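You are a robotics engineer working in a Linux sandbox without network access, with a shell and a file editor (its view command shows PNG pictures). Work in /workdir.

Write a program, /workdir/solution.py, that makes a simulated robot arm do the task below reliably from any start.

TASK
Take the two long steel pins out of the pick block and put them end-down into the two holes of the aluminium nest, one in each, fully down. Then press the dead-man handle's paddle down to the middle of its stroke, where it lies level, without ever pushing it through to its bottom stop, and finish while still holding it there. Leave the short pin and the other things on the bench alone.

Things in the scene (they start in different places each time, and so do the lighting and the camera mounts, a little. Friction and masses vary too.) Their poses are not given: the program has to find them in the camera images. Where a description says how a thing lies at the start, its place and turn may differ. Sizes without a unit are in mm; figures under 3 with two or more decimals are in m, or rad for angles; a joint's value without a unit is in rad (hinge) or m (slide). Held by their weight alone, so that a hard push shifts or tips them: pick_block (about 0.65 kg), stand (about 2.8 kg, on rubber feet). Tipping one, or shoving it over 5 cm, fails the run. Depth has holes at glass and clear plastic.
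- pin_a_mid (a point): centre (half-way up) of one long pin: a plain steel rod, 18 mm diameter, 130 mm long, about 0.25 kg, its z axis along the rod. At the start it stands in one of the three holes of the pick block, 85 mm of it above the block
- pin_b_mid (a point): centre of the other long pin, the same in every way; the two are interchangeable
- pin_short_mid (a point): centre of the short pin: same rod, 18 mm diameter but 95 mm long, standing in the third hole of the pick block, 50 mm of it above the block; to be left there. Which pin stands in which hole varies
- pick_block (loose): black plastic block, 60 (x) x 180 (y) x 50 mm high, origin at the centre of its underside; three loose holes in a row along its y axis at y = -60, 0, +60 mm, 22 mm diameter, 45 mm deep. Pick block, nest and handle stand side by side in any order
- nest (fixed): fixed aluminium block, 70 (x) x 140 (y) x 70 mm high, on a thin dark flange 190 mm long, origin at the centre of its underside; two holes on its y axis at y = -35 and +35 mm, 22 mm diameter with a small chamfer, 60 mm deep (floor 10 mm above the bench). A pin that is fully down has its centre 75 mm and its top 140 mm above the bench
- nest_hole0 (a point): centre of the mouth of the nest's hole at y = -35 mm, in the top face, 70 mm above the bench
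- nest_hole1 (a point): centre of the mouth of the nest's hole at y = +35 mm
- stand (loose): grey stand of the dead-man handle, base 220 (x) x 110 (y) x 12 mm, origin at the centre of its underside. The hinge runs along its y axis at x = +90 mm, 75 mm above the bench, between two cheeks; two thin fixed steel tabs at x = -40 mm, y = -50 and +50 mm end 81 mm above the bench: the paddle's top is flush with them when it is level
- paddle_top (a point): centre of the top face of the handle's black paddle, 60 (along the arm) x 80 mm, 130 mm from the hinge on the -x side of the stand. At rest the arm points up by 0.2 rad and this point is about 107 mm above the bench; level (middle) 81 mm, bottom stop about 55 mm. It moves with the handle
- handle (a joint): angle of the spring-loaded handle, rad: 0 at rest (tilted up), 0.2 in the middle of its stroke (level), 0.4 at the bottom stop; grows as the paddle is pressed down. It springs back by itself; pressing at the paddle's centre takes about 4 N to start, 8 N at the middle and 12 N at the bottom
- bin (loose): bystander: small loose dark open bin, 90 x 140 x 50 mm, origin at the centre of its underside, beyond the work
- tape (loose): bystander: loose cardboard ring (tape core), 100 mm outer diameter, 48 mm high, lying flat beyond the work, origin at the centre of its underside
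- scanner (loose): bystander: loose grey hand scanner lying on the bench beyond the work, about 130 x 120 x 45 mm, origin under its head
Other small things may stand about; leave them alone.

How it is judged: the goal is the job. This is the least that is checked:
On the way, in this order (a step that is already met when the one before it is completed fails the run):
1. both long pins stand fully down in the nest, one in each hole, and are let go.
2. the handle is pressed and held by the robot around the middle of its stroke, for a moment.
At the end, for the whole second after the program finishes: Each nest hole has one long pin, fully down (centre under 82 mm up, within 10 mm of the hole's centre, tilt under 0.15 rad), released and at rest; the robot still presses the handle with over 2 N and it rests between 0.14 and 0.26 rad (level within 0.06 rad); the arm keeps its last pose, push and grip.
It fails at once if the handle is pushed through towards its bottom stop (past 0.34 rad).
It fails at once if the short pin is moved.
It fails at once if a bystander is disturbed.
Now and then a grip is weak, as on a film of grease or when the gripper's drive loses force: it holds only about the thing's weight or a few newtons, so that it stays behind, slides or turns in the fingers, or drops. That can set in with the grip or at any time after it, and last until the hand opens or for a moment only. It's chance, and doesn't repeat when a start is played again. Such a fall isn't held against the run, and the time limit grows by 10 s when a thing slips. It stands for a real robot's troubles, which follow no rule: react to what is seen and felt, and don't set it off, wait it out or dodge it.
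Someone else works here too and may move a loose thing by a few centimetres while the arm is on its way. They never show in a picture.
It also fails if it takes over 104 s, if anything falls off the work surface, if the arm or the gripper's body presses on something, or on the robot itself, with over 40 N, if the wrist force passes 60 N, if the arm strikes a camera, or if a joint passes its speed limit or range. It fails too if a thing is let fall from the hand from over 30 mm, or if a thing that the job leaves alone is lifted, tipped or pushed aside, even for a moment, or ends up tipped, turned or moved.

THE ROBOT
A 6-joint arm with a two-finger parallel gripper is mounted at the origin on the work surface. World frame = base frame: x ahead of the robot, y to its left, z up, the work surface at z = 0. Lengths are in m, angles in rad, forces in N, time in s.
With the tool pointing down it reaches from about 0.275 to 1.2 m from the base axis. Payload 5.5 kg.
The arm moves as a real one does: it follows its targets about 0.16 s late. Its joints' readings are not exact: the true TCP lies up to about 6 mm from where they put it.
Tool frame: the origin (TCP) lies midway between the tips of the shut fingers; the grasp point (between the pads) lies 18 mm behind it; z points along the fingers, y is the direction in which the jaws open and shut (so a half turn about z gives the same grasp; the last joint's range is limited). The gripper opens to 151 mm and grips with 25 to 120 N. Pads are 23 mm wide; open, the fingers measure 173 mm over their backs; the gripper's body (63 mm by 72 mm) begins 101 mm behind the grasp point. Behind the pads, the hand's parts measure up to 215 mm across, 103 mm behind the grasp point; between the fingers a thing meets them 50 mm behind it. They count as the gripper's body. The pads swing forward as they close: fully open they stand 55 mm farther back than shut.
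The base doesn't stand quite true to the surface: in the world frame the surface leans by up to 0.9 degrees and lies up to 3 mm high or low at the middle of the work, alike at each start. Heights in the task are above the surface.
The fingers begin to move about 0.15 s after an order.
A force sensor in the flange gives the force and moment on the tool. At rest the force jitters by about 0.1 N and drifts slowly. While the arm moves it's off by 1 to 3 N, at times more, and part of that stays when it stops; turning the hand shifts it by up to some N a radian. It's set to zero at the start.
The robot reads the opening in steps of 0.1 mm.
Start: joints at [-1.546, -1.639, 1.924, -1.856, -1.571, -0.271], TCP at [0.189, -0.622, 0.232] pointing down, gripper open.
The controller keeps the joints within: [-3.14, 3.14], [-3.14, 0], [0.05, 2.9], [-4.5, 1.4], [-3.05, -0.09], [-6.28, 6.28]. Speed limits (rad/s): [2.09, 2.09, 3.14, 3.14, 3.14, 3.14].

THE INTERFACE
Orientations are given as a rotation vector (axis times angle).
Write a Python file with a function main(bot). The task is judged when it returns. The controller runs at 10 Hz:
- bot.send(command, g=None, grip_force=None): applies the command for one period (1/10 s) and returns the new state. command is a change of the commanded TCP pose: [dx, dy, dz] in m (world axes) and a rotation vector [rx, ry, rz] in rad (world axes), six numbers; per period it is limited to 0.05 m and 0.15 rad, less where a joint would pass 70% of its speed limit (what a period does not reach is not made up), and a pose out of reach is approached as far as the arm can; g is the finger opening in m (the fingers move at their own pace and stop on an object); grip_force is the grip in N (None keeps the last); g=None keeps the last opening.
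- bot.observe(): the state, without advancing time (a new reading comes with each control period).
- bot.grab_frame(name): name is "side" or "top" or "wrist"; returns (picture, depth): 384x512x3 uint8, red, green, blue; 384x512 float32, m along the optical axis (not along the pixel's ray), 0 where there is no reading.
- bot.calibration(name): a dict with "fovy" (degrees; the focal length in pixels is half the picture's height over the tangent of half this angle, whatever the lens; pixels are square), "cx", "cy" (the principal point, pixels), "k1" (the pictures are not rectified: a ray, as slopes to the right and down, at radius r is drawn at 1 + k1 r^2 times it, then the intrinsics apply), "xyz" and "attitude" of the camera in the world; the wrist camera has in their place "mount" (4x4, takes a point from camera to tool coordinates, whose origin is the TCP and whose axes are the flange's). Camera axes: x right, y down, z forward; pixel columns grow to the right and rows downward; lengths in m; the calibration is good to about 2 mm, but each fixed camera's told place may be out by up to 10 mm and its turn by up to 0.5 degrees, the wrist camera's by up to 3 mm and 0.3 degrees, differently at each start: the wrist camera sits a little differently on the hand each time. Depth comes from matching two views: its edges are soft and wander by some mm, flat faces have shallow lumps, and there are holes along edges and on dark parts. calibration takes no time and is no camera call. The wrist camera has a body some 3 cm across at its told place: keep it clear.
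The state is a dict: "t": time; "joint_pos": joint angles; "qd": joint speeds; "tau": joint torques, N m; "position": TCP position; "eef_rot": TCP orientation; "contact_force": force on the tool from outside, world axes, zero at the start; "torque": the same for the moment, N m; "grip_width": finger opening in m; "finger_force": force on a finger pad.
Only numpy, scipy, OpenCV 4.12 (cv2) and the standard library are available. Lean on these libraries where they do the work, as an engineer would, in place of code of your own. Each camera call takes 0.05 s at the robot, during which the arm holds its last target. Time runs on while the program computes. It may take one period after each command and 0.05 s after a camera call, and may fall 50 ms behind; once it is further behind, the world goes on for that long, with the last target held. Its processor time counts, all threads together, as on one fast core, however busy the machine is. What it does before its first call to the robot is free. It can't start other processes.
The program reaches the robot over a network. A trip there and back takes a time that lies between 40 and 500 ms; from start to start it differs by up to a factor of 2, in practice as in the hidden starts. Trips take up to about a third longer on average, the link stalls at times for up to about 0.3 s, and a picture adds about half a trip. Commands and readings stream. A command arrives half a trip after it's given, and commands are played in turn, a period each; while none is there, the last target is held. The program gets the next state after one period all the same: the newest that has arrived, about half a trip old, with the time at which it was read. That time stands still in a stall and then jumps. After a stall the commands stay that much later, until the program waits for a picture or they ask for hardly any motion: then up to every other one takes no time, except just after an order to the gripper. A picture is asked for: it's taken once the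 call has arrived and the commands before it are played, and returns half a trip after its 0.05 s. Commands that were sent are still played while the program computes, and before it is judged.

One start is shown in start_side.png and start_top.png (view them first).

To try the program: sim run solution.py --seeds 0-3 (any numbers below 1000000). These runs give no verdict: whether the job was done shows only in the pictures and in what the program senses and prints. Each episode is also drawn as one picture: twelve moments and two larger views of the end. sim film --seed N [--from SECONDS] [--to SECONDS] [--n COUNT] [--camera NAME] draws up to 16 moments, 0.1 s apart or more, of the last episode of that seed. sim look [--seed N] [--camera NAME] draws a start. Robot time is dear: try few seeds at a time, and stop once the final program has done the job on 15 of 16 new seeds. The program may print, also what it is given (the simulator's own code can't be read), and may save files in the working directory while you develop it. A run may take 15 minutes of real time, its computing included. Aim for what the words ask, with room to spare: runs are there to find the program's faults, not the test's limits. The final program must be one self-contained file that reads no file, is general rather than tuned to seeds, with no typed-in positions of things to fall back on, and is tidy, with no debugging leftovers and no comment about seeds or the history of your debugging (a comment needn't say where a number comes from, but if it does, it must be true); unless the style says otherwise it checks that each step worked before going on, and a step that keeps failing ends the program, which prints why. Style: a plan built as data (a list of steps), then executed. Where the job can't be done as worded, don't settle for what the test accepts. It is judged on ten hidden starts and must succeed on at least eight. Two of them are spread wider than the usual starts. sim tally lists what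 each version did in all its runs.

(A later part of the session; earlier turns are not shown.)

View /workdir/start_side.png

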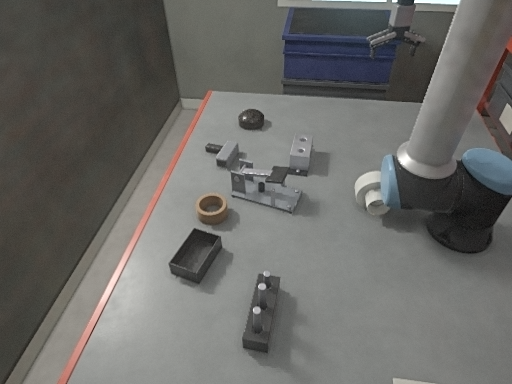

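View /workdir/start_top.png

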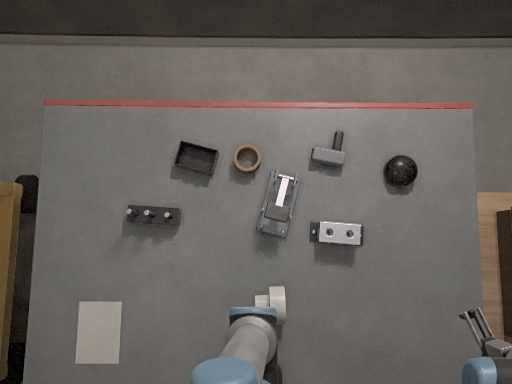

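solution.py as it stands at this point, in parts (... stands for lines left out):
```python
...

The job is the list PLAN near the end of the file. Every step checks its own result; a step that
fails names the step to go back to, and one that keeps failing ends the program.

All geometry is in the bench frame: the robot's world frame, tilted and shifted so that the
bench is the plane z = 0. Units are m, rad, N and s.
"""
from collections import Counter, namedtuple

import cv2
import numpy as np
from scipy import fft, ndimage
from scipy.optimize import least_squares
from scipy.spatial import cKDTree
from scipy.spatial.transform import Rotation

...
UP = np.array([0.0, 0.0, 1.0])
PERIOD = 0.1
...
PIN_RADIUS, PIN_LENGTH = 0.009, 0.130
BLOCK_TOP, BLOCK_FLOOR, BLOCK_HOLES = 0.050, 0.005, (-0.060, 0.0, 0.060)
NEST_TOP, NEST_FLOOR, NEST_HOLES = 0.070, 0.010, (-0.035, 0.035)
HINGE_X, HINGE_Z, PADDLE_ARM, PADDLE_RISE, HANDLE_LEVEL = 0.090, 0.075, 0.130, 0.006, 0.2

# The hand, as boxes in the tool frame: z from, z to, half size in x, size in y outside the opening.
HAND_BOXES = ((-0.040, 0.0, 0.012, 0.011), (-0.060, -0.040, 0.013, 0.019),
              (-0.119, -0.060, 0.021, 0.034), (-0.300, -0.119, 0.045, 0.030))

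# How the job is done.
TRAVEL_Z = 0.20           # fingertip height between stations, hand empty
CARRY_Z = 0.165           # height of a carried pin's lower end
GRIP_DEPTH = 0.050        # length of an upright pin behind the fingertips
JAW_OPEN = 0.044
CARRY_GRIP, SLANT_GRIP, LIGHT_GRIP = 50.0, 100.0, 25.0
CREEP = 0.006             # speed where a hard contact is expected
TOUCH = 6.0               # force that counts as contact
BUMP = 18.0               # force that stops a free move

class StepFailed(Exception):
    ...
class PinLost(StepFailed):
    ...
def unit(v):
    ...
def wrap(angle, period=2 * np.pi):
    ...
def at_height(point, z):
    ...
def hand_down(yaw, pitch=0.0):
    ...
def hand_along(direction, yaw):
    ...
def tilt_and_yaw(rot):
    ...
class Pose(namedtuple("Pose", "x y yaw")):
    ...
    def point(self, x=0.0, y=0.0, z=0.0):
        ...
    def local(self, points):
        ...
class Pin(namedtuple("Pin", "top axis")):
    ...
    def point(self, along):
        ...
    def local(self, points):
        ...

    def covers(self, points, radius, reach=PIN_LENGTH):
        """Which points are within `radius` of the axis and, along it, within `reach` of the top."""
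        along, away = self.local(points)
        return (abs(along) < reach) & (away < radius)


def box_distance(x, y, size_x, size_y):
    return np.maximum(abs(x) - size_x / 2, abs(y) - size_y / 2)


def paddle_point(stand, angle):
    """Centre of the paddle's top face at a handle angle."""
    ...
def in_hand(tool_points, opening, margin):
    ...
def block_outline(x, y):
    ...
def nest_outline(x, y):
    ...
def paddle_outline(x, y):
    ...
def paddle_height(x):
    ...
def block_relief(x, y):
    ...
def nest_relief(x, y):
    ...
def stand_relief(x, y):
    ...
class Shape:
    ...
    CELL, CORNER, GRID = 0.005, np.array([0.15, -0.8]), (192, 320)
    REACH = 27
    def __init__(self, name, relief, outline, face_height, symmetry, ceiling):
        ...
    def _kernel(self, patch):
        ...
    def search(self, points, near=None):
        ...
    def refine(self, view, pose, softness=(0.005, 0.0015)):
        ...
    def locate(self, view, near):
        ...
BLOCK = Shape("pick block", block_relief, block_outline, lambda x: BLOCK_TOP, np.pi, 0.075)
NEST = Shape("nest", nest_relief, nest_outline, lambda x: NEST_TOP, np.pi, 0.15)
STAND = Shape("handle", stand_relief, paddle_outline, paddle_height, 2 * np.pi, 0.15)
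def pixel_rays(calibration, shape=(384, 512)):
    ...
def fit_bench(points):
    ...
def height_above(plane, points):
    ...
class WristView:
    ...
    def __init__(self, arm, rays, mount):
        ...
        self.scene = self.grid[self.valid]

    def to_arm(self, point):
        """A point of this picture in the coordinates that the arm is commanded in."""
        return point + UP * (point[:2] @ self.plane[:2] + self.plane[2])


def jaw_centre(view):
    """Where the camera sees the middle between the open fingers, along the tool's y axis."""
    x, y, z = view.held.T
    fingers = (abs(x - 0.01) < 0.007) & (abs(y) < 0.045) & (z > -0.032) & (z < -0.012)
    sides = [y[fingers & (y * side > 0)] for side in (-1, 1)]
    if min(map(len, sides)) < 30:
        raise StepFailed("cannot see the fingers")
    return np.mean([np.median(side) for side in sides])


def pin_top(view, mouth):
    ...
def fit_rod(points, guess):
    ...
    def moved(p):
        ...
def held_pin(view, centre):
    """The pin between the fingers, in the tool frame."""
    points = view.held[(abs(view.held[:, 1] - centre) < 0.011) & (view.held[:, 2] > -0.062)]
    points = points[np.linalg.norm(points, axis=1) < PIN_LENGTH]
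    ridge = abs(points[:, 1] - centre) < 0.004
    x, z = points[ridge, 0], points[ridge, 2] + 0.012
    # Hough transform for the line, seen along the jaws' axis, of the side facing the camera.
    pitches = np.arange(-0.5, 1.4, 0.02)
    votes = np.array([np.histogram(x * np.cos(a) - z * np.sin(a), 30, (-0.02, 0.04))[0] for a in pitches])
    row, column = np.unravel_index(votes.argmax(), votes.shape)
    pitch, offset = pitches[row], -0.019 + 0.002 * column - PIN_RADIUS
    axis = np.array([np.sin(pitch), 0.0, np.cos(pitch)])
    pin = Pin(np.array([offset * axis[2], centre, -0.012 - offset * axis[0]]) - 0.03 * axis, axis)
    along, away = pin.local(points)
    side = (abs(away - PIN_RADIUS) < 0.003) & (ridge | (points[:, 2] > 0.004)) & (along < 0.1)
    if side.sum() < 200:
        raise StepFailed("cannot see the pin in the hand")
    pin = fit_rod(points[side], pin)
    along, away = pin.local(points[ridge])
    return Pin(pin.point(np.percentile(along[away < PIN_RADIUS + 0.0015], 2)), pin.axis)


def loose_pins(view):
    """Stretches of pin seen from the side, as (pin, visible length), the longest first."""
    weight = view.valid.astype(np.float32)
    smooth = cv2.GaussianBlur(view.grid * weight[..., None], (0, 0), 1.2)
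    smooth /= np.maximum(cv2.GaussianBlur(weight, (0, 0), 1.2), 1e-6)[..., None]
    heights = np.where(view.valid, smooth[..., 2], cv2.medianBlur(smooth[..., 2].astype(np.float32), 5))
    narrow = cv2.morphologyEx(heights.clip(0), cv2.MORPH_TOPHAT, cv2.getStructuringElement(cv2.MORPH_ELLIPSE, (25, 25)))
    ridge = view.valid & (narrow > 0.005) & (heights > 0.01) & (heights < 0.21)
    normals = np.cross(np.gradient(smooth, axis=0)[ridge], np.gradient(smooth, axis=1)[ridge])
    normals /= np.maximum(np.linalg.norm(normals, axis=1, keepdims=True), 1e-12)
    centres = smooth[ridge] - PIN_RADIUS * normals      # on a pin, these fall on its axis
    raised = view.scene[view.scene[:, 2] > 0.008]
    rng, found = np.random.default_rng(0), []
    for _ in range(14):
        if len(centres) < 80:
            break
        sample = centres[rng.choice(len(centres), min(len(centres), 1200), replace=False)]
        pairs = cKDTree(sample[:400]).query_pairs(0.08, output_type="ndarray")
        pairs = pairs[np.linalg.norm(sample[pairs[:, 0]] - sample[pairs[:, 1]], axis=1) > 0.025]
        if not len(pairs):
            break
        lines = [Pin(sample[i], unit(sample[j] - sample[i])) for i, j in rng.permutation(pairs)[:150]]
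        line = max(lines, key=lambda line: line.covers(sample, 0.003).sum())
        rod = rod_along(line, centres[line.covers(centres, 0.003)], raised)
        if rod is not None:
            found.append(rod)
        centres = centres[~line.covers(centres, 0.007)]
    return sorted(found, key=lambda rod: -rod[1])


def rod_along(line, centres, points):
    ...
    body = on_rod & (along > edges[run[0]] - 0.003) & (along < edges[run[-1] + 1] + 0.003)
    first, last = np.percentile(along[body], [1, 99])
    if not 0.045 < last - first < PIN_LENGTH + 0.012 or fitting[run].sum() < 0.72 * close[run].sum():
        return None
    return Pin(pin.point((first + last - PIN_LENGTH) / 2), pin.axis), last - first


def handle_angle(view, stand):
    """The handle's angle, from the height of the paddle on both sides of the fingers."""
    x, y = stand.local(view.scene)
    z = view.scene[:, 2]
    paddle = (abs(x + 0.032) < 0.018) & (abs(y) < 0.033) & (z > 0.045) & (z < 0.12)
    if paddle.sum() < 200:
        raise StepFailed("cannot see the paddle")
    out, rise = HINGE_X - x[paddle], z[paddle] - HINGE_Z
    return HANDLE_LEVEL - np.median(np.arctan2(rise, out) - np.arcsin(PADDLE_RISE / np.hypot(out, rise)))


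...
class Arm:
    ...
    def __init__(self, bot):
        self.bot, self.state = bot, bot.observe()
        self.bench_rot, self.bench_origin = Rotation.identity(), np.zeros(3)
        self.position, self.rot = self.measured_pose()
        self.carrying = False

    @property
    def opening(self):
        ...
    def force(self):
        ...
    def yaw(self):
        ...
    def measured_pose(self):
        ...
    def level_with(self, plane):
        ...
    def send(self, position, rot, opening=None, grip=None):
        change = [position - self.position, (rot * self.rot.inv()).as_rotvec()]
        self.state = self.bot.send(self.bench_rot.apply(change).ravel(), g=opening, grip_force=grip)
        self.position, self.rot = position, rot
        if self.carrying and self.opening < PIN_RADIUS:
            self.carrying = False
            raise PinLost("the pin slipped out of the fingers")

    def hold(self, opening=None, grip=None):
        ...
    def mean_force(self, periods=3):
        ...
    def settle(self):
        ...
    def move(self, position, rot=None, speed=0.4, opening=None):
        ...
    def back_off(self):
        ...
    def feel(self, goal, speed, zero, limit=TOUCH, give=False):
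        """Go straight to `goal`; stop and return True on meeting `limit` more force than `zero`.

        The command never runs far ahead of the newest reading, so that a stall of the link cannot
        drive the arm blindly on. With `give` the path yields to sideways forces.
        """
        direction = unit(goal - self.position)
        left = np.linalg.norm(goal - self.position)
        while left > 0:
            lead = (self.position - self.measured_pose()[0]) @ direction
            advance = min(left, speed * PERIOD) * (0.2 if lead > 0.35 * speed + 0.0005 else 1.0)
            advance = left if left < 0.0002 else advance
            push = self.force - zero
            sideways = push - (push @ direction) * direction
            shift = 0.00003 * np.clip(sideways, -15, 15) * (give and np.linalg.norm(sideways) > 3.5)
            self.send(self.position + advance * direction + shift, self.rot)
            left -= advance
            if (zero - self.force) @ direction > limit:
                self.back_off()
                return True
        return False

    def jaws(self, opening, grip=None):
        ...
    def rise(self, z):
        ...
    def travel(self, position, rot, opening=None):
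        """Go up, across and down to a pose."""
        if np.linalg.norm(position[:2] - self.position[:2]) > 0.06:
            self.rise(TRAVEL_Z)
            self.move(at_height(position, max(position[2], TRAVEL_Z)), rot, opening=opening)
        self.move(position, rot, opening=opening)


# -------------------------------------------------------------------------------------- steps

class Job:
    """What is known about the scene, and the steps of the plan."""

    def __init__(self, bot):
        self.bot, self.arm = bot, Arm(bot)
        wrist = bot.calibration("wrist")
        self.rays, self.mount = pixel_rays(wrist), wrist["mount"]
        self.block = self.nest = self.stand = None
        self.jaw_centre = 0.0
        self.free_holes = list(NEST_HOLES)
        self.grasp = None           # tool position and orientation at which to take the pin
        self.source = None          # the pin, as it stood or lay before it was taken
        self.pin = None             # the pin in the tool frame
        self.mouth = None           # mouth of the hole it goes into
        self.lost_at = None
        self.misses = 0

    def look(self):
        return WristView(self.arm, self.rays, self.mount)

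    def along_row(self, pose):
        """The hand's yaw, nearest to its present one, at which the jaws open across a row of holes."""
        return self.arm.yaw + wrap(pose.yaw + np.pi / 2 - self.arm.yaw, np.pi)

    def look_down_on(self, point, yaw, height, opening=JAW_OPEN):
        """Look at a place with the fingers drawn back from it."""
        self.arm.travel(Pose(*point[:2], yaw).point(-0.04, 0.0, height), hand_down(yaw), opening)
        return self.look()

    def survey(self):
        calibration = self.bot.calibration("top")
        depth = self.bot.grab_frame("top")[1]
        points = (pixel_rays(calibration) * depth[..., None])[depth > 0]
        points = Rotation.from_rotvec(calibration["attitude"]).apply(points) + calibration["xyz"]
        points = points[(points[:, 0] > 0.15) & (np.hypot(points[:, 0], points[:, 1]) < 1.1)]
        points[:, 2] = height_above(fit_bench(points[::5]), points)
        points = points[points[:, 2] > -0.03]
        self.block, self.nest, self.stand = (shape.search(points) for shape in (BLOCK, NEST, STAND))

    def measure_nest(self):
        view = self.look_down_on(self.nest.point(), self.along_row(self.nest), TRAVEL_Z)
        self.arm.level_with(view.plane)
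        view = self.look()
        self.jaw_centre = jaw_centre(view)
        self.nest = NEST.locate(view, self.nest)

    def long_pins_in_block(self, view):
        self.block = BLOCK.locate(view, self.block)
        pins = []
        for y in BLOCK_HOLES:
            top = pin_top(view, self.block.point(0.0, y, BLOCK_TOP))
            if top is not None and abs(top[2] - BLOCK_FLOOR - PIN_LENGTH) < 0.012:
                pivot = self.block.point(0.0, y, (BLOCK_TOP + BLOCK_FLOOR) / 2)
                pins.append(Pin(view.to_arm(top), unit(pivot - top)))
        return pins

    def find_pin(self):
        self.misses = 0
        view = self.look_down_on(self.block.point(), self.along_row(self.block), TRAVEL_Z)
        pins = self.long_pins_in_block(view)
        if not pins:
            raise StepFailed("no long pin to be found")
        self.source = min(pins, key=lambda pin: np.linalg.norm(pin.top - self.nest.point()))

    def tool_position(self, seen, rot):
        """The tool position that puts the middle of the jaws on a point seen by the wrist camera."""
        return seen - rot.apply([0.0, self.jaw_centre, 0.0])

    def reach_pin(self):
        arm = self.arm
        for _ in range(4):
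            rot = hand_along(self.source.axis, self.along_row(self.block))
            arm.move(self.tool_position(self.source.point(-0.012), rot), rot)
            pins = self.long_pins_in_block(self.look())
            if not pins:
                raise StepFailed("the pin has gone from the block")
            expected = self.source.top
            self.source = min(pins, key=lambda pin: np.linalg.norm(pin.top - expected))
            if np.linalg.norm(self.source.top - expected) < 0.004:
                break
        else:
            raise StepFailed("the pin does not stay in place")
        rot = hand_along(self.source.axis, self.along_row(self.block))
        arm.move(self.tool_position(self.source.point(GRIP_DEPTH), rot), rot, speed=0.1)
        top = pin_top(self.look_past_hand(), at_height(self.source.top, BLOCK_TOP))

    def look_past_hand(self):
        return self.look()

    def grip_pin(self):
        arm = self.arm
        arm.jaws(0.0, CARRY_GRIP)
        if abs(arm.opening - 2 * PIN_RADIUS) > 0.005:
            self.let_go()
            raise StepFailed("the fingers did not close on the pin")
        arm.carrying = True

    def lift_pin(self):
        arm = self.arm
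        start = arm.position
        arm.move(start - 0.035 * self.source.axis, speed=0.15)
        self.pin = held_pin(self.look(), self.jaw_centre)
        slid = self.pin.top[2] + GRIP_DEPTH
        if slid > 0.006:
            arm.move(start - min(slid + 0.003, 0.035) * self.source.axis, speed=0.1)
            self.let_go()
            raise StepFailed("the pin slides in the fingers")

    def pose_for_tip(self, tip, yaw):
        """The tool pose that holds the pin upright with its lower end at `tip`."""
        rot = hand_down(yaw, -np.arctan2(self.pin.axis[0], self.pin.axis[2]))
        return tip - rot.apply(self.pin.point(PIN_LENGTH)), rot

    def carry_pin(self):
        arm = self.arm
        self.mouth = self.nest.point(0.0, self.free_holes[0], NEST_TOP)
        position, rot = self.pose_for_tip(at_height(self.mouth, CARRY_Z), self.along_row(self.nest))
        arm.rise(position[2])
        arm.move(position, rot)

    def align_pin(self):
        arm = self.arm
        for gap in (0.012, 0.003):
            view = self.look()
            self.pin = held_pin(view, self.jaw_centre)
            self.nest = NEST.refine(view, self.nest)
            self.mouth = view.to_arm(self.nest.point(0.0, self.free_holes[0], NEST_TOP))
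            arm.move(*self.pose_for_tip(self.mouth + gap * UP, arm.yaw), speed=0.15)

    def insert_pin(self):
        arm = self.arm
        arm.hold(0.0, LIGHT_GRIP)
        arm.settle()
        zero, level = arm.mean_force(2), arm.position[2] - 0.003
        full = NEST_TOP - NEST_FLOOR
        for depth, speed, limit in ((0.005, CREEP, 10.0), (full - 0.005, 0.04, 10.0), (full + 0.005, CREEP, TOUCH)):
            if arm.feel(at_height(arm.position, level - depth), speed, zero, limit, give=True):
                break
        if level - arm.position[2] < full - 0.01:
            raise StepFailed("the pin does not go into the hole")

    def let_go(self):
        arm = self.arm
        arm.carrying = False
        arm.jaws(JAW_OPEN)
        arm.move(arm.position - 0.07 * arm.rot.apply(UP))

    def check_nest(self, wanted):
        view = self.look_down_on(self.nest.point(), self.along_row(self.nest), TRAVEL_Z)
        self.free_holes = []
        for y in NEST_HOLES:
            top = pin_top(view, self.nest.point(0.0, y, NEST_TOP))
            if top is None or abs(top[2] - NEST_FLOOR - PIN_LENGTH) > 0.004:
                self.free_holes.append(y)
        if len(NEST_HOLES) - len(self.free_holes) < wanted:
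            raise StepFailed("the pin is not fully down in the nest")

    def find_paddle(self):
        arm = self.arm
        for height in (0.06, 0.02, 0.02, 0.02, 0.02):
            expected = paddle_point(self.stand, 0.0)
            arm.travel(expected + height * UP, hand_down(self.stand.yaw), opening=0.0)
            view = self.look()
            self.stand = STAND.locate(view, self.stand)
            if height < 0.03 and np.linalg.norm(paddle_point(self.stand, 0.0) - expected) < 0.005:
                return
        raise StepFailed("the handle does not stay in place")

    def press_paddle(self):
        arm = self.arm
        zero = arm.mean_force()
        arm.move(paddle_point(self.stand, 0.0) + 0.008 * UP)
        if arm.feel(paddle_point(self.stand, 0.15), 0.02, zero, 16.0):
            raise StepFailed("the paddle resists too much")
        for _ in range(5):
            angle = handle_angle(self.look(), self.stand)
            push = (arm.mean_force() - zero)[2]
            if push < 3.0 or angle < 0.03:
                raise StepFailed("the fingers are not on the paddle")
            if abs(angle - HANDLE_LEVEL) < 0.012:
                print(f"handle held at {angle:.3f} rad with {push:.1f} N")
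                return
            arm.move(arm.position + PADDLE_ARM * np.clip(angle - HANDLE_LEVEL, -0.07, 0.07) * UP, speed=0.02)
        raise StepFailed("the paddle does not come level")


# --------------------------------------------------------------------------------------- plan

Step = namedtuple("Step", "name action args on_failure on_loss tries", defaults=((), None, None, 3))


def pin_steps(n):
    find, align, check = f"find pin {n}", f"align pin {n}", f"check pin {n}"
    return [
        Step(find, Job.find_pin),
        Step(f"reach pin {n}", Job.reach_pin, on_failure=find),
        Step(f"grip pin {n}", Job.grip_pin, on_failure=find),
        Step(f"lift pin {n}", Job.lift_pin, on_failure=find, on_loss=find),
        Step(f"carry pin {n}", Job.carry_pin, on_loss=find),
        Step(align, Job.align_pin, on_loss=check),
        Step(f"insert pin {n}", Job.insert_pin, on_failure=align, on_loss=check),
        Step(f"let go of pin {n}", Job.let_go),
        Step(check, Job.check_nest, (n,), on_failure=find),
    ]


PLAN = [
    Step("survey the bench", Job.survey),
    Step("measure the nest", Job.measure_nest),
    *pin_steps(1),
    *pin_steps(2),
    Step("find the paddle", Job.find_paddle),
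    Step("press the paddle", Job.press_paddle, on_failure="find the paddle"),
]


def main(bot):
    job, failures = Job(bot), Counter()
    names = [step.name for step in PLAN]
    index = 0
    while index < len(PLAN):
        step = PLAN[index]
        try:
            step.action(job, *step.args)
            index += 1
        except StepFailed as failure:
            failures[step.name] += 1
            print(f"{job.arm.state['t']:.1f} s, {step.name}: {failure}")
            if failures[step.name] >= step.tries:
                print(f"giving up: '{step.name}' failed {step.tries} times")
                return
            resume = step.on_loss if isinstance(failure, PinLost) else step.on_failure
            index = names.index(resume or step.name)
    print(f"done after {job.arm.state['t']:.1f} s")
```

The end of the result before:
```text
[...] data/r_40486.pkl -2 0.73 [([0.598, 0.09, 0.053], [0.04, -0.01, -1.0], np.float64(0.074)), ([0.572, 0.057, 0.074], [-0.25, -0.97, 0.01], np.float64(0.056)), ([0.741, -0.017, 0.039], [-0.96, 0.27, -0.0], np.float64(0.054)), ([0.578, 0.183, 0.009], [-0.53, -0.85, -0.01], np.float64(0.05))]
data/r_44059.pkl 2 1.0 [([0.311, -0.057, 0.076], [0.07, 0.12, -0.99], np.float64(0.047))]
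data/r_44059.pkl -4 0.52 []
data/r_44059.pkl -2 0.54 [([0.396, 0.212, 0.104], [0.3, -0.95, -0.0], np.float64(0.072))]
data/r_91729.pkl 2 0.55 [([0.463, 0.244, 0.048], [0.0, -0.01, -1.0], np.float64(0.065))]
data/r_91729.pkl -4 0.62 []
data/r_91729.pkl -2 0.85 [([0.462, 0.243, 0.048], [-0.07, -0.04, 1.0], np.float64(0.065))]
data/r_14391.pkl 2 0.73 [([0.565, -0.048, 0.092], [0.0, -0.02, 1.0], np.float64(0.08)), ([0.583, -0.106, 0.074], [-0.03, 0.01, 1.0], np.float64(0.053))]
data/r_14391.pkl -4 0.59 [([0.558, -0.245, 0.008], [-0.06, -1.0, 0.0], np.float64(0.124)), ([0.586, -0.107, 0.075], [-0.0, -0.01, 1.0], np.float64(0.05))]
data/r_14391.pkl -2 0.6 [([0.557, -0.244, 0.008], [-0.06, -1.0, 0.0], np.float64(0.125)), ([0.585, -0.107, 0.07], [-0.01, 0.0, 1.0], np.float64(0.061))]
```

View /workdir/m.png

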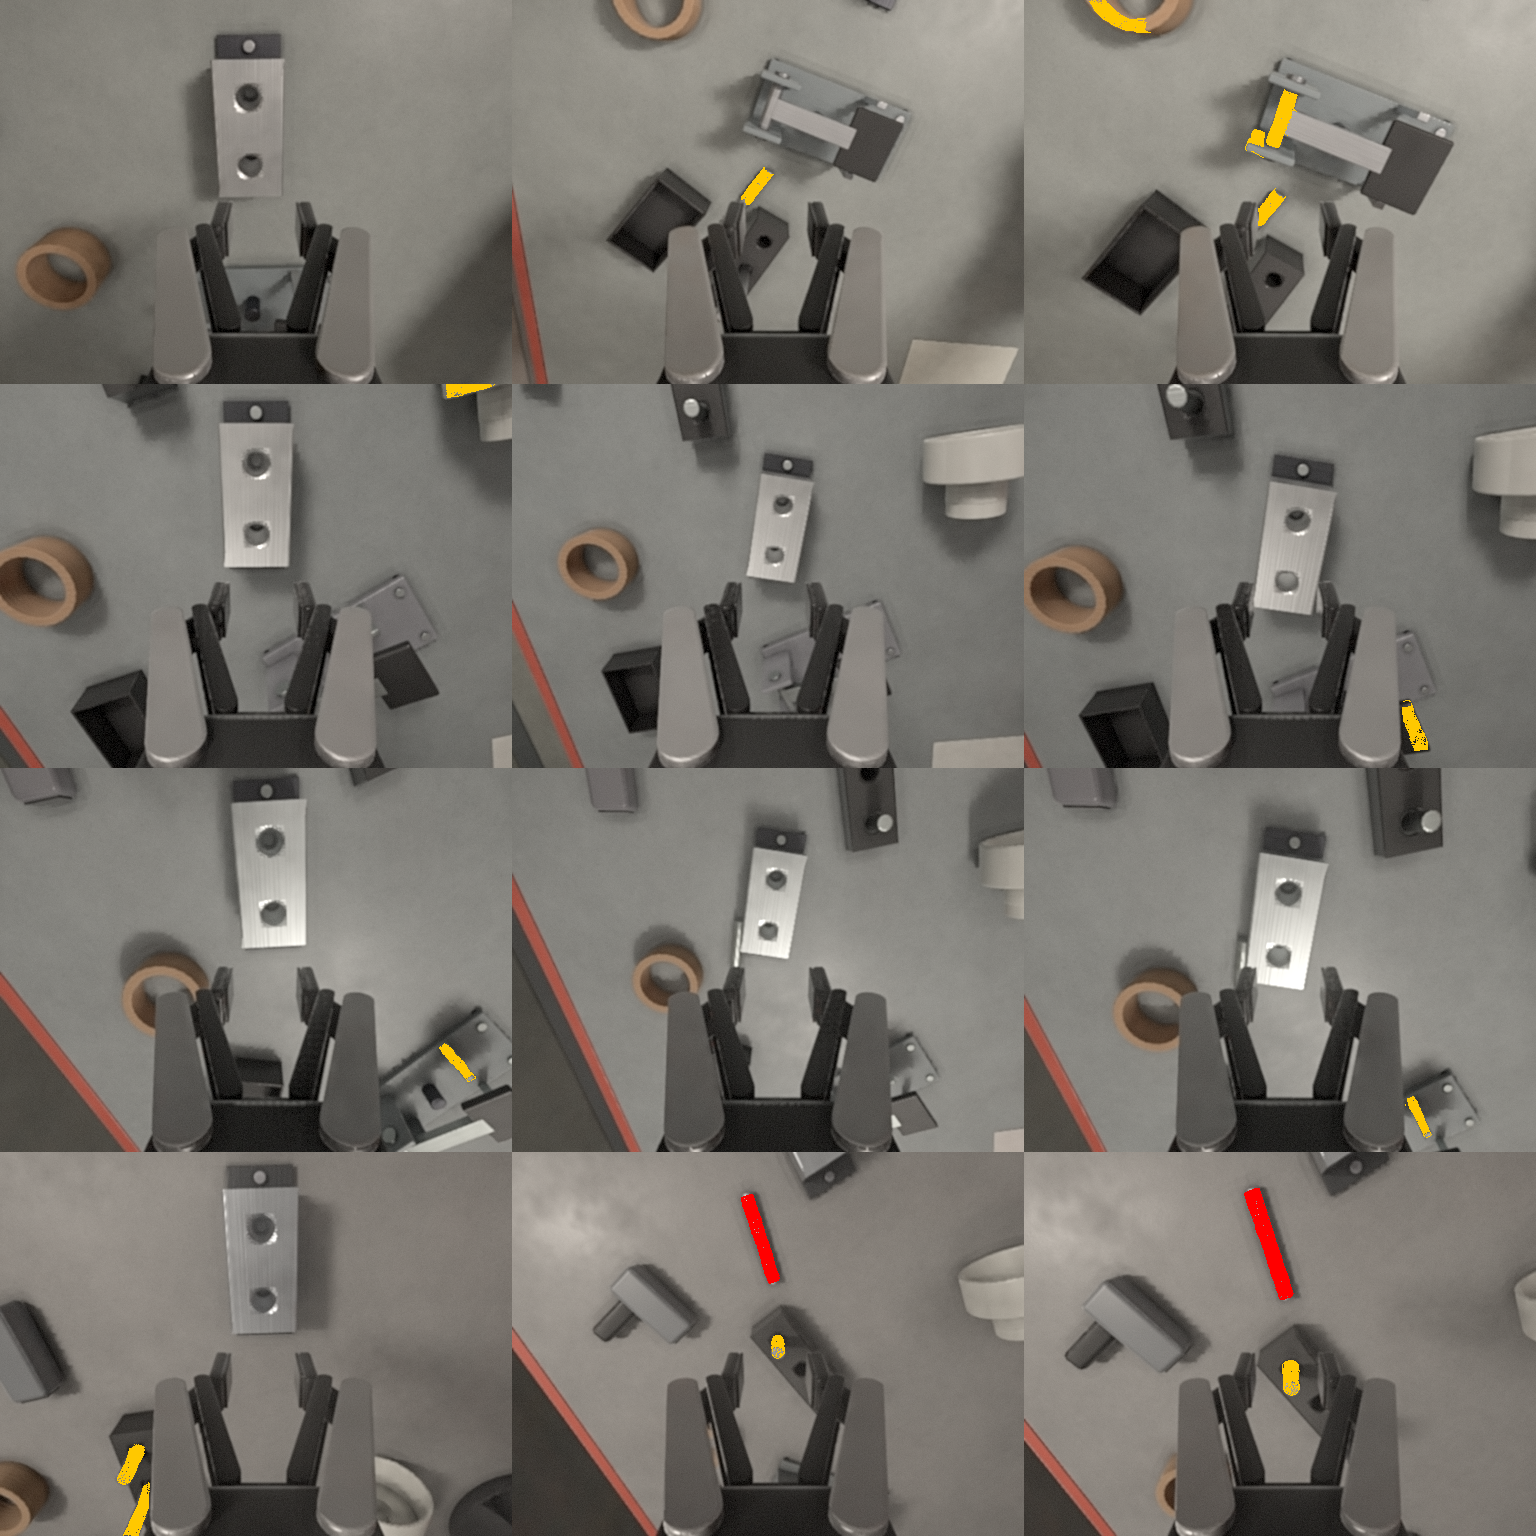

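```bash
cd /workdir; python3 - <<'E'
s=open('solution.py').read()
def rep(a,b):
    global s
    assert s.count(a)==1,a
    s=s.replace(a,b)
rep("(-0.300, -0.119, 0.045, 0.030))","(-0.250, -0.119, 0.045, 0.030),\n              (-0.450, -0.250, 0.060, 0.050))")
a=s.index("GRIP_DEPTH = "); b=s.index("TOUCH = ")
s=s[:a]+'''SEARCH_Z = 0.32           # fingertip height when looking for a fallen pin
GRIP_DEPTH = 0.056        # length of an upright pin behind the fingertips
JAW_OPEN, JAW_NARROW, JAW_WIDE = 0.044, 0.034, 0.150
UPRIGHT_GRIP, SLANT_GRIP = 50.0, 100.0
CREEP = 0.006             # speed where a hard contact is expected
SLIDE = 0.04              # speed along a hole that is known to be free
'''+s[b:]
rep('''def box_distance(x''','''# How a pin is taken: its pose, the tool's orientation, the distance from its top to the fingertips,
# and whether it is a fallen one.
Grasp = namedtuple("Grasp", "pin rot along fallen")


def box_distance(x''')
rep('''def jaw_centre(view)''','''def nest_from_aside(view, pose):
    """The nest's pose and the height of its top, from a low view that shows two of its walls."""
    points = view.scene[(box_distance(*pose.local(view.scene), 0.070, 0.140) < 0.008)
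                        & (view.scene[:, 2] > 0.02) & (view.scene[:, 2] < NEST_TOP + 0.008)]
    if len(points) < 1000:
        raise StepFailed("cannot see the nest")
    points = points[::1 + len(points) // 3000]

    def distance(p):
        return np.maximum(box_distance(*Pose(*p[:3]).local(points), 0.070, 0.140), points[:, 2] - p[3])

    fit = least_squares(distance, [*pose, NEST_TOP], loss="cauchy", f_scale=0.001,
                        x_scale=[0.001, 0.001, 0.02, 0.001], max_nfev=25)
    return Pose(*fit.x[:3]), fit.x[3]


def jaw_centre(view)''')
rep("(view.held[:, 2] > -0.062)","(view.held[:, 2] > -0.066)")
rep("np.arange(-0.5, 1.4, 0.02)","np.arange(-0.5, 1.2, 0.02)")
rep('''    narrow = cv2.morphologyEx(heights.clip(0), cv2.MORPH_TOPHAT, cv2.getStructuringElement(cv2.MORPH_ELLIPSE, (25, 25)))
''','''    disc = cv2.getStructuringElement(cv2.MORPH_ELLIPSE, (25, 25))
    narrow = cv2.morphologyEx(heights.clip(0), cv2.MORPH_TOPHAT, disc)
''')
rep('''def handle_angle(''','''def plan_grasp(pin, obstacles, camera, yaw_now):
    """The best way to take a fallen pin so that it can be stood upright, or None if there is no room.

    The hand leans over the end that becomes the top, by up to 50 degrees from the pin's axis.
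    """
    along, away = pin.local(obstacles)
    obstacles = obstacles[(away > PIN_RADIUS + 0.005) | (abs(along - PIN_LENGTH / 2) > PIN_LENGTH / 2 + 0.01)]
    options = []
    for end in (pin, Pin(pin.point(PIN_LENGTH), -pin.axis)):
        heading = np.arctan2(end.axis[1], end.axis[0])
        for yaw in (yaw_now + np.arange(4) * np.pi / 2 if end.axis[2] < -0.95 else [heading]):
            for slant, along in product(np.radians([0, 25, 50]), (0.05, 0.035, 0.02)):
                rot = hand_along(end.axis, yaw) * Rotation.from_euler("y", -slant)
                tip, pointing = end.point(along), rot.apply(UP)
                if pointing[2] > -0.62 or np.linalg.norm((tip - 0.42 * pointing)[:2]) < 0.28:
                    continue
                points = rot.inv().apply(obstacles[obstacles[:, 2] > tip[2] - 0.002] - tip)
                at_camera = np.linalg.norm(points - camera, axis=1) < 0.045
                hits, close = (np.sum(at_camera | in_hand(points, JAW_NARROW, m)) for m in (0.002, 0.012))
                if hits < 10:
                    cost = np.log1p(close) + slant - 20 * along + 0.3 * abs(wrap(yaw - yaw_now))
                    options.append((cost, Grasp(end, rot, along, True)))
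    return min(options, key=lambda option: option[0])[1] if options else None


def handle_angle(''')
rep("from collections import Counter, namedtuple\n","from collections import Counter, namedtuple\nfrom itertools import product\n")
rep('''        self.carrying = False

    @property
    def opening''','''        self.grip = None            # grip force while a pin is carried
        self.faltered = False       # the grip has been felt to weaken
        self.lost_at = None         # where a pin left the hand

    @property
    def opening''')
rep('''        if self.carrying and self.opening < PIN_RADIUS:
            self.carrying = False
            raise PinLost("the pin slipped out of the fingers")
''','''        if self.grip is not None:
            self.faltered |= self.state["finger_force"] < 0.6 * self.grip
            if self.opening < PIN_RADIUS:
                self.grip, self.lost_at = None, self.measured_pose()[0]
                raise PinLost("the pin slipped out of the fingers")
''')
rep('''With `give` the path yields to sideways forces.
''','''With `give` the path yields to sideways forces. Once the grip has
        faltered the pin may reach farther than was measured, so the arm only creeps.
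''')
rep('''        direction = unit(goal - self.position)
        left = np.linalg.norm(goal - self.position)
        while left > 0:
''','''        direction = unit(goal - self.position)
        left = np.linalg.norm(goal - self.position)
        while left > 0:
            if self.grip is not None and self.faltered:
                speed = min(speed, CREEP)
''')
rep('''        if np.linalg.norm(position[:2] - self.position[:2]) > 0.06:
''','''        if np.linalg.norm(position[:2] - self.position[:2]) > 0.06 or (rot * self.rot.inv()).magnitude() > 0.5:
''')
a=s.index("class Job:"); b=s.index("    def find_paddle")
s=s[:a]+'''class Job:
    """What is known about the scene, and the steps of the plan."""

    def __init__(self, bot):
        self.bot, self.arm = bot, Arm(bot)
        wrist = bot.calibration("wrist")
        self.rays, self.mount = pixel_rays(wrist), wrist["mount"]
        self.block = self.nest = self.stand = None
        self.overview = None        # points seen by the top camera at the start
        self.jaw_centre = 0.0
        self.free_holes, self.seated = list(NEST_HOLES), 0
        self.grasp = None
        self.pin = None             # the pin in the hand, in the tool frame
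        self.hole = None            # y of the hole it goes into
        self.mouth = None           # that hole's mouth
        self.misses = 0             # times this pin has failed to enter

    # Looking.

    def look(self):
        return WristView(self.arm, self.rays, self.mount)

    def look_down_on(self, point, yaw, height, opening=JAW_OPEN):
        """Look at a place with the fingers drawn back from it."""
        self.arm.travel(Pose(*point[:2], yaw).point(-0.04, 0.0, height), hand_down(yaw), opening)
        return self.look()

    def look_at_pin(self):
        """Measure how the pin sits in the hand."""
        view = self.look()
        self.pin, self.arm.faltered = held_pin(view, self.jaw_centre), False
        return view

    def along_row(self, pose):
        """The hand's yaw, nearest to its present one, at which the jaws open across a row of holes."""
        return self.arm.yaw + wrap(pose.yaw + np.pi / 2 - self.arm.yaw, np.pi)

    def lost_away_from(self, pose):
        return self.arm.lost_at is not None and np.hypot(*pose.local(self.arm.lost_at)) > 0.12

    def survey(self):
        calibration = self.bot.calibration("top")
        depth = self.bot.grab_frame("top")[1]
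        points = (pixel_rays(calibration) * depth[..., None])[depth > 0]
        points = Rotation.from_rotvec(calibration["attitude"]).apply(points) + calibration["xyz"]
        points = points[(points[:, 0] > 0.15) & (np.hypot(points[:, 0], points[:, 1]) < 1.1)]
        points[:, 2] = height_above(fit_bench(points[::5]), points)
        points = points[points[:, 2] > -0.03]
        self.block, self.nest, self.stand = (shape.search(points) for shape in (BLOCK, NEST, STAND))
        self.overview = points[(points[:, 2] > 0.03) & (points[:, 2] < 0.22)]

    def measure_nest(self):
        view = self.look_down_on(self.nest.point(), self.along_row(self.nest), TRAVEL_Z)
        self.arm.level_with(view.plane)
        view = self.look()
        self.jaw_centre = jaw_centre(view)
        self.nest = NEST.locate(view, self.nest)

    # Finding a pin.

    def grasps_in_block(self, view):
        """A grasp for every long pin that stands in the pick block."""
        self.block = BLOCK.locate(view, self.block)
        grasps = []
        for y in BLOCK_HOLES:
            top = pin_top(view, self.block.point(0.0, y, BLOCK_TOP))
            if top is not None and abs(top[2] - BLOCK_FLOOR - PIN_LENGTH) < 0.012:
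                axis = unit(self.block.point(0.0, y, (BLOCK_TOP + BLOCK_FLOOR) / 2) - top)
                rot = hand_along(axis, self.along_row(self.block))
                grasps.append(Grasp(Pin(view.to_arm(top), axis), rot, GRIP_DEPTH, False))
        return grasps

    def search_block(self):
        """The pin nearest the nest goes first, so that it is not carried over the other."""
        view = self.look_down_on(self.block.point(), self.along_row(self.block), TRAVEL_Z)
        grasps = self.grasps_in_block(view)
        if len(grasps) + self.seated == len(NEST_HOLES):
            self.arm.lost_at = None
        return min(grasps, key=lambda grasp: np.hypot(*self.nest.local(grasp.pin.top)), default=None)

    def search_bench(self):
        """Look round the place where a pin was lost, and closer at anything low that may be part of it."""
        lost = self.nest.point() if self.arm.lost_at is None else self.arm.lost_at
        around = Pose(lost[0], lost[1], np.arctan2(lost[1], lost[0]))
        offsets = ((0, 0), (0.12, 0), (0, 0.22), (-0.1, 0), (0, -0.22), (0.2, 0.3), (0.2, -0.3))
        places = [(around.point(*offset), SEARCH_Z) for offset in offsets]
        yaw, seen, glimpses = self.along_row(around), [], 0
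        while places:
            place, height = places.pop(0)
            view = self.look_down_on(place, yaw, height, JAW_WIDE)
            seen.append(view.scene[view.scene[:, 2] > 0.007])
            for pin, length in loose_pins(view):
                middle = pin.point(PIN_LENGTH / 2)
                if length > PIN_LENGTH - 0.016:
                    far = self.overview[np.linalg.norm(self.overview - middle, axis=1) > 0.16]
                    grasp = plan_grasp(pin, np.vstack([far, *seen[-2:]]), self.mount[:3, 3], yaw)
                    if grasp is None:
                        raise StepFailed("there is no room for the hand at the fallen pin")
                    return grasp._replace(pin=Pin(view.to_arm(grasp.pin.top), grasp.pin.axis))
                if middle[2] < 0.03 and abs(pin.axis[2]) < 0.7 and glimpses < 3:
                    places.insert(0, (middle, SEARCH_Z - 0.08))
                    glimpses += 1
                    break
        return None

    def find_pin(self):
        if not self.free_holes:
            raise StepFailed("no hole of the nest is free")
        if self.lost_away_from(self.block):
            self.grasp = self.search_bench() or self.search_block()
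        else:
            self.grasp = self.search_block() or self.search_bench()
        if self.grasp is None:
            raise StepFailed("no long pin to be found")

    # Taking it.

    def grasp_position(self, back=0.0):
        """The tool position for the grasp, or `back` short of it."""
        pin, rot, along, _ = self.grasp
        return pin.point(along) - rot.apply([0.0, self.jaw_centre, back])

    def reach_pin(self):
        if self.grasp.fallen:
            self.reach_fallen_pin()
        else:
            self.reach_standing_pin()

    def reach_standing_pin(self):
        arm = self.arm
        for _ in range(4):
            expected = self.grasp.pin.top
            arm.move(self.grasp_position(GRIP_DEPTH + 0.012), self.grasp.rot)
            grasps = self.grasps_in_block(self.look())
            if not grasps:
                raise StepFailed("the pin has gone from the block")
            self.grasp = min(grasps, key=lambda grasp: np.linalg.norm(grasp.pin.top - expected))
            if np.linalg.norm(self.grasp.pin.top - expected) < 0.004:
                break
        else:
            raise StepFailed("the pin does not stay in place")
        arm.move(self.grasp_position(), self.grasp.rot, speed=0.1)
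        self.look_at_pin()
        if np.linalg.norm(self.pin.top - [0.0, self.jaw_centre, -GRIP_DEPTH]) > 0.007:
            raise StepFailed("the pin is not between the fingers")

    def reach_fallen_pin(self):
        arm = self.arm
        pin, rot, along, _ = self.grasp
        arm.travel(self.grasp_position(along + 0.02), rot, JAW_NARROW)
        view = self.look()
        points = view.scene + (view.to_arm(pin.top) - pin.top)
        along_pin, away = pin.local(points)
        side = (along_pin > 0.005) & (along_pin < PIN_LENGTH - 0.005) & (away < PIN_RADIUS + 0.005)
        side &= (points - pin.top) @ unit(view.eye - pin.top - pin.axis * ((view.eye - pin.top) @ pin.axis)) > 0
        if side.sum() < 300:
            raise StepFailed("the fallen pin has moved")
        self.grasp = self.grasp._replace(pin=fit_rod(points[side], pin))
        arm.move(self.grasp_position(0.008), speed=0.08)
        arm.settle()
        # Feel for what the pin lies on, then leave room for the pads to swing forward.
        if arm.feel(self.grasp_position(-0.012), CREEP, arm.mean_force(2), TOUCH - 2):
            arm.move(arm.position - 0.002 * rot.apply(UP))

    def grip_pin(self):
        arm = self.arm
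        force = SLANT_GRIP if self.grasp.fallen else UPRIGHT_GRIP
        arm.jaws(0.0, force)
        if abs(arm.opening - 2 * PIN_RADIUS) > 0.005:
            self.let_go()
            raise StepFailed("the fingers did not close on the pin")
        arm.grip, arm.faltered = force, False

    def lift_pin(self):
        """Lift a little; if the pin has not come along, or the grip is weak, put it back."""
        arm, pin, height = self.arm, self.grasp.pin, 0.025
        start, up = arm.position, UP if self.grasp.fallen else -pin.axis
        arm.move(start + height * up, speed=0.15)
        self.look_at_pin()
        rises = [(arm.position + arm.rot.apply(self.pin.point(s)) - pin.point(s)) @ up for s in (0.0, PIN_LENGTH)]
        if min(rises) < height - 0.008 or arm.state["finger_force"] < 0.6 * arm.grip:
            arm.move(arm.position - np.clip(min(rises) - 0.003, 0.0, height - 0.003) * up, speed=0.08)
            arm.settle()
            self.let_go()
            raise StepFailed("the grip is too weak to carry the pin")
        if self.grasp.fallen:
            arm.lost_at = None

    # Putting it into the nest.

    @property
    def slant(self):
        """The angle between the pin and the fingers."""
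        return np.arctan2(self.pin.axis[0], self.pin.axis[2])

    @property
    def depth(self):
        """How far the pin's lower end is below the mouth of its hole."""
        return (self.mouth - self.arm.position - self.arm.rot.apply(self.pin.point(PIN_LENGTH)))[2]

    def pose_for_tip(self, tip, yaw):
        """The tool pose that holds the pin upright with its lower end at `tip`."""
        rot = hand_down(yaw, -self.slant)
        return tip - rot.apply(self.pin.point(PIN_LENGTH)), rot

    def carry_pin(self):
        """The far hole is filled first, so that the second pin is not carried over the first."""
        arm, self.misses = self.arm, 0
        self.hole = max(self.free_holes, key=lambda y: np.hypot(*self.block.local(self.nest.point(0.0, y))))
        self.mouth = self.nest.point(0.0, self.hole, NEST_TOP)
        yaw = self.along_row(self.nest)
        if self.slant > 0.3:
            # Lean over the hole's outer corner of the nest: clear of the other pin, two walls in view.
            corner = max((self.nest.point(x, 2 * self.hole) for x in (-0.035, 0.035)), key=np.linalg.norm)
            yaw = np.arctan2(corner[1] - self.mouth[1], corner[0] - self.mouth[0])
        position, rot = self.pose_for_tip(at_height(self.mouth, CARRY_Z), yaw)
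        arm.rise(position[2])
        arm.move(position, rot)

    def align_pin(self):
        """Bring the pin to just above the hole, measuring both in the same picture."""
        arm = self.arm
        turn = 2 * np.pi / 3 * self.misses
        probe = 0.0025 * np.array([np.cos(turn), np.sin(turn), 0.0]) * (self.misses > 1)
        for gap in (0.015, 0.003):
            view = self.look_at_pin()
            if arm.rot.apply(UP)[2] < -np.cos(0.3):
                nest, top = NEST.refine(view, self.nest), NEST_TOP
            elif gap < 0.01:
                nest, top = nest_from_aside(view, self.nest)
            else:
                nest, top = self.nest, NEST_TOP
            if np.hypot(*self.nest.local(nest.point())) > 0.01:
                raise StepFailed("the nest is not seen where it was measured")
            self.mouth = view.to_arm(nest.point(0.0, self.hole, top))
            arm.move(*self.pose_for_tip(self.mouth + probe + gap * UP, arm.yaw), speed=0.15)

    def lower_pin(self, zero, *stages):
        """Go down by (depth, speed) stages; True if the pin meets something."""
        arm = self.arm
        return any(arm.feel(arm.position - (depth - self.depth) * UP, speed, zero, give=True)
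                   for depth, speed in stages if depth > self.depth)

    def insert_pin(self):
        """Creep through the mouth and onto the floor; half-way down, see whether the pin has slid."""
        arm, full = self.arm, NEST_TOP - NEST_FLOOR
        arm.settle()
        zero = arm.mean_force(2)
        stopped = self.lower_pin(zero, (0.005, CREEP), (full / 2, SLIDE))
        self.look_at_pin()
        if not stopped or self.depth > 0.008:
            self.lower_pin(zero, (full - 0.005, CREEP if stopped else SLIDE), (full + 0.005, CREEP))
        if self.depth < full - 0.008:
            self.look_at_pin()
        if self.depth < full - 0.008:
            self.misses += 1
            arm.move(arm.position + (self.depth + 0.015) * UP, speed=0.08)
            raise StepFailed("the pin does not go down the hole")

    def let_go(self):
        arm = self.arm
        arm.grip = None
        arm.jaws(JAW_NARROW if self.grasp.fallen else JAW_OPEN)
        arm.move(arm.position - 0.075 * arm.rot.apply(UP))

    def check_nest(self, wanted):
        if self.lost_away_from(self.nest) and self.pin is None:
            raise StepFailed("the pin did not get to the nest")
        view = self.look_down_on(self.nest.point(), self.along_row(self.nest), TRAVEL_Z)
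        tops = [pin_top(view, self.nest.point(0.0, y, NEST_TOP)) for y in NEST_HOLES]
        self.free_holes = [y for y, top in zip(NEST_HOLES, tops) if top is None]
        self.seated = sum(top is not None and abs(top[2] - NEST_FLOOR - PIN_LENGTH) < 0.004 for top in tops)
        if self.seated < wanted:
            raise StepFailed("the pin is not fully down in the nest")
        self.arm.lost_at = None

    # The handle.

'''+s[b:]
rep('''        if self.lost_away_from(self.nest) and self.pin is None:
            raise StepFailed("the pin did not get to the nest")
''','')
rep('''    def let_go(self):''','''    def let_go(self):''')
rep('''        if self.lost_away_from(self.block):
            self.grasp = self.search_bench() or self.search_block()''','''        if self.lost_away_from(self.block):
            self.grasp = self.search_bench() or self.search_block()''')
rep('''    def check_nest(self, wanted):
''','''    def check_nest(self, wanted):
        if self.lost_away_from(self.nest) and np.hypot(*self.nest.local(self.arm.position)) > 0.12:
            raise StepFailed("the pin did not get to the nest")
''')
rep('''Job.carry_pin, on_loss=find)''','''Job.carry_pin, on_loss=check)''')
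rep('''on_failure=align, on_loss=check)''','''on_failure=align, on_loss=check, tries=5)''')
rep('''            arm.travel(expected + height * UP, hand_down(self.stand.yaw), opening=0.0)
            view = self.look()
            self.stand = STAND.locate(view, self.stand)
''','''            arm.travel(expected + (height + self.bench_at_stand) * UP, hand_down(self.stand.yaw), opening=0.0)
            view = self.look()
            self.stand = STAND.locate(view, self.stand)
            self.bench_at_stand = view.to_arm(self.stand.point())[2]
''')
rep("paddle_point(self.stand, 0.0) + 0.008 * UP)","paddle_point(self.stand, 0.0) + (0.008 + self.bench_at_stand) * UP)")
rep("paddle_point(self.stand, 0.15), 0.02","paddle_point(self.stand, 0.16) + self.bench_at_stand * UP, 0.02")
rep("        self.jaw_centre = 0.0\n","        self.jaw_centre = 0.0\n        self.bench_at_stand = 0.0   # height of the bench there, as the arm has it\n")
open('solution.py','w').write(s)
E
cat > hook2.py <<'E'
_done=[0]
def HOOK(name,job):
    arm=job.arm
    if name==DROP and not _done[0]:
        _done[0]=1
        send=arm.send; a=np.array(job.block.point()); b=job.nest.point()
        fr=0.15+0.7*((job.nest.x*1e4)%1); on=[0]
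        def s2(p,r,opening=None,grip=None):
            if not on[0] and np.linalg.norm((p-a)[:2])>fr*np.linalg.norm(a-b) and p[2]>.22: on[0]=1; print('staged drop',round(fr,2))
            if on[0]:
                on[0]+=1
                if on[0]<5: opening=.024
                elif on[0]==5: opening=0.0; arm.send=send
            send(p,r,opening,grip)
        arm.send=s2
    if name.startswith('reach') and job.grasp.fallen: print('  grasp',job.grasp.pin.top.round(3),job.grasp.pin.axis.round(2),job.grasp.along,job.grasp.rot.apply(UP).round(2))
E
(cat solution.py wrap.py hook2.py; echo "DROP='carry pin 1'") > dev.py; sim run dev.py --seeds 11-14 | cut -c1-600 | tee o.txt
```

```text
seed 11: ran (55.88 s, 2.38 s of it while the program computed)
  peaks (forces smoothed over 0.04 s; joint_speed as a share of its limit): {'wrist_N': 24.82, 'joint_speed': 0.33}
  printed:
      measure the nest nest [ 435.3 -177.3 -247. ] jc 1.3 None
      lift pin 1 nest [ 435.3 -177.3 -247. ] jc 1.3 (array([ -1.7,   1.8, -56.8]), array([ 0.005, -0.005,  1.   ]))
    staged drop 0.49
    15.5 s, carry pin 1: the pin slipped out of the fingers
    16.7 s, check pin 1: the pin is not fully down in the nest
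      grasp [ 0.615 -0.199  0.01 ] [-0.06  1.   -0.  ] 0.05 [-0.04  0.64 -0.77]
    31.9 s, grip pin 1: the fingers did not close on the pin
      grasp [ 0.618 -0.202  0.01 ] [-0.05  1.   -0.  ] 0.05 [-0.03  0.64 -0.77]
    42.8 s, grip pin 1: the fingers did not close on the pin
      grasp [ 0.619 -0.202  0.01 ] [-0.06  1.   -0.  ] 0.05 [-0.04  0.64 -0.77]
    54.3 s, grip pin 1: the fingers did not close on the pin
    giving up: 'grip pin 1' failed 3 times
    survey bench@0.0 measure nest@0.0 find1@4.0 reach1@7.7 grip1@11.0 lift1@11.9 carry1@12.8 check1@15.5 find1@16.7 reach1@20.5 grip1@31.0 find1@31.9 reach1@34.4 grip1@41.9 find1@42.8 reach1@45.4 grip1@53.4
    data/r_89556.pkl
seed 12: ran (54.14 s, 2.1 s of it while the program computed)
  peaks (forces smoothed over 0.04 s; joint_speed as a share of its limit): {'wrist_N': 17.62, 'joint_speed': 0.47}
  printed:
      measure the nest nest [ 519.7   -6.7 -261. ] jc 0.0 None
      lift pin 1 nest [ 519.7   -6.7 -261. ] jc 0.0 (array([ -2.1,  -0.3, -56.6]), array([ 0.019, -0.   ,  1.   ]))
    staged drop 0.53
    14.5 s, align pin 1: the pin slipped out of the fingers
    15.5 s, check pin 1: the pin is not fully down in the nest
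      grasp [ 0.837 -0.074  0.008] [-0.79  0.61  0.01] 0.02 [-0.51  0.39 -0.76]
    27.6 s, grip pin 1: the fingers did not close on the pin
      grasp [ 0.834 -0.07   0.006] [-0.8   0.59  0.  ] 0.02 [-0.52  0.38 -0.76]
    40.0 s, grip pin 1: the fingers did not close on the pin
      grasp [ 0.835 -0.071  0.006] [-0.8   0.59  0.  ] 0.02 [-0.52  0.38 -0.76]
    52.6 s, grip pin 1: the fingers did not close on the pin
    giving up: 'grip pin 1' failed 3 times
    survey bench@0.0 measure nest@0.0 find1@4.5 reach1@6.9 grip1@10.2 lift1@11.1 carry1@12.0 align1@14.4 check1@14.5 find1@15.5 reach1@17.1 grip1@26.7 find1@27.6 reach1@30.5 grip1@39.1 find1@40.0 reach1@43.0 grip1@51.7
    data/r_72268.pkl
seed 13: ran (68.29 s, 3.91 s of it while the program computed)
  peaks (forces smoothed over 0.04 s; joint_speed as a share of its limit): {'wrist_N': 39.03, 'joint_speed': 0.43}
  printed:
      measure the nest nest [ 601.5  -76.  -343.1] jc 1.7 None
      lift pin 1 nest [ 601.5  -76.  -343.1] jc 1.7 (array([ -2.2,   2.2, -56.6]), array([ 0.017, -0.001,  1.   ]))
    staged drop 0.23
    14.5 s, carry pin 1: the pin slipped out of the fingers
    15.7 s, check pin 1: the pin is not fully down in the nest
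      grasp [ 0.594 -0.505  0.006] [0.93 0.37 0.  ] 0.035 [ 0.6   0.24 -0.76]
    39.1 s, grip pin 1: the fingers did not close on the pin
      grasp [ 0.599 -0.503  0.006] [0.93 0.38 0.  ] 0.035 [ 0.6   0.24 -0.77]
    54.0 s, grip pin 1: the fingers did not close on the pin
      grasp [ 0.608 -0.5    0.005] [0.93 0.36 0.  ] 0.05 [ 0.6   0.23 -0.76]
    66.8 s, grip pin 1: the fingers did not close on the pin
    giving up: 'grip pin 1' failed 3 times
    survey bench@0.0 measure nest@0.0 find1@4.1 reach1@6.6 grip1@10.2 lift1@11.1 carry1@12.0 check1@14.5 find1@15.7 reach1@28.7 grip1@38.2 find1@39.1 reach1@45.1 grip1@53.1 find1@54.0 reach1@57.0 grip1@65.9
    data/r_61456.pkl
seed 14: stopped at 104.01 s: out of time (104.01 s, 7.08 s of it while the program computed)
  peaks (forces smoothed over 0.04 s; joint_speed as a share of its limit): {'wrist_N': 27.72, 'joint_speed': 0.34}
  printed:
      measure the nest nest [ 452.2 -368.2  160.4] jc 0.7 None
      lift pin 1 nest [ 452.2 -368.2  160.4] jc 0.7 (array([ -1.8,   0.8, -56.8]), array([ 0.008, -0.002,  1.   ]))
    staged drop 0.73
    13.3 s, align pin 1: the pin slipped out of the fingers
    14.4 s, check pin 1: the pin is not fully down in the nest
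      lift pin 1 nest [ 452.2 -368.2  160.4] jc 0.7 (array([ -1.8,   0.8, -56.5]), array([-0.004, -0.001,  1.   ]))
      align pin 1 nest [ 452.2 -368.2  160.4] jc 0.7 (array([ -1.9,   1. , -56.5]), array([-0.003, -0.004,  1.   ]))
      insert pin 1 nest [ 452.2 -368.2  160.4] jc 0.7 (array([ -2. ,   1.1, -56.5]), array([-0.002, -0.005,  1.   ]))
    73.8 s, find pin 2: no long pin to be found
    98.3 s, find pin 2: no long pin to be found
seed 11 drawn, picture: /workdir/pics/film_25_11.png
seed 12 drawn, picture: /workdir/pics/film_25_12.png
seed 13 drawn, picture: /workdir/pics/film_25_13.png
seed 14 drawn, picture: /workdir/pics/film_25_14.png
4 run
```

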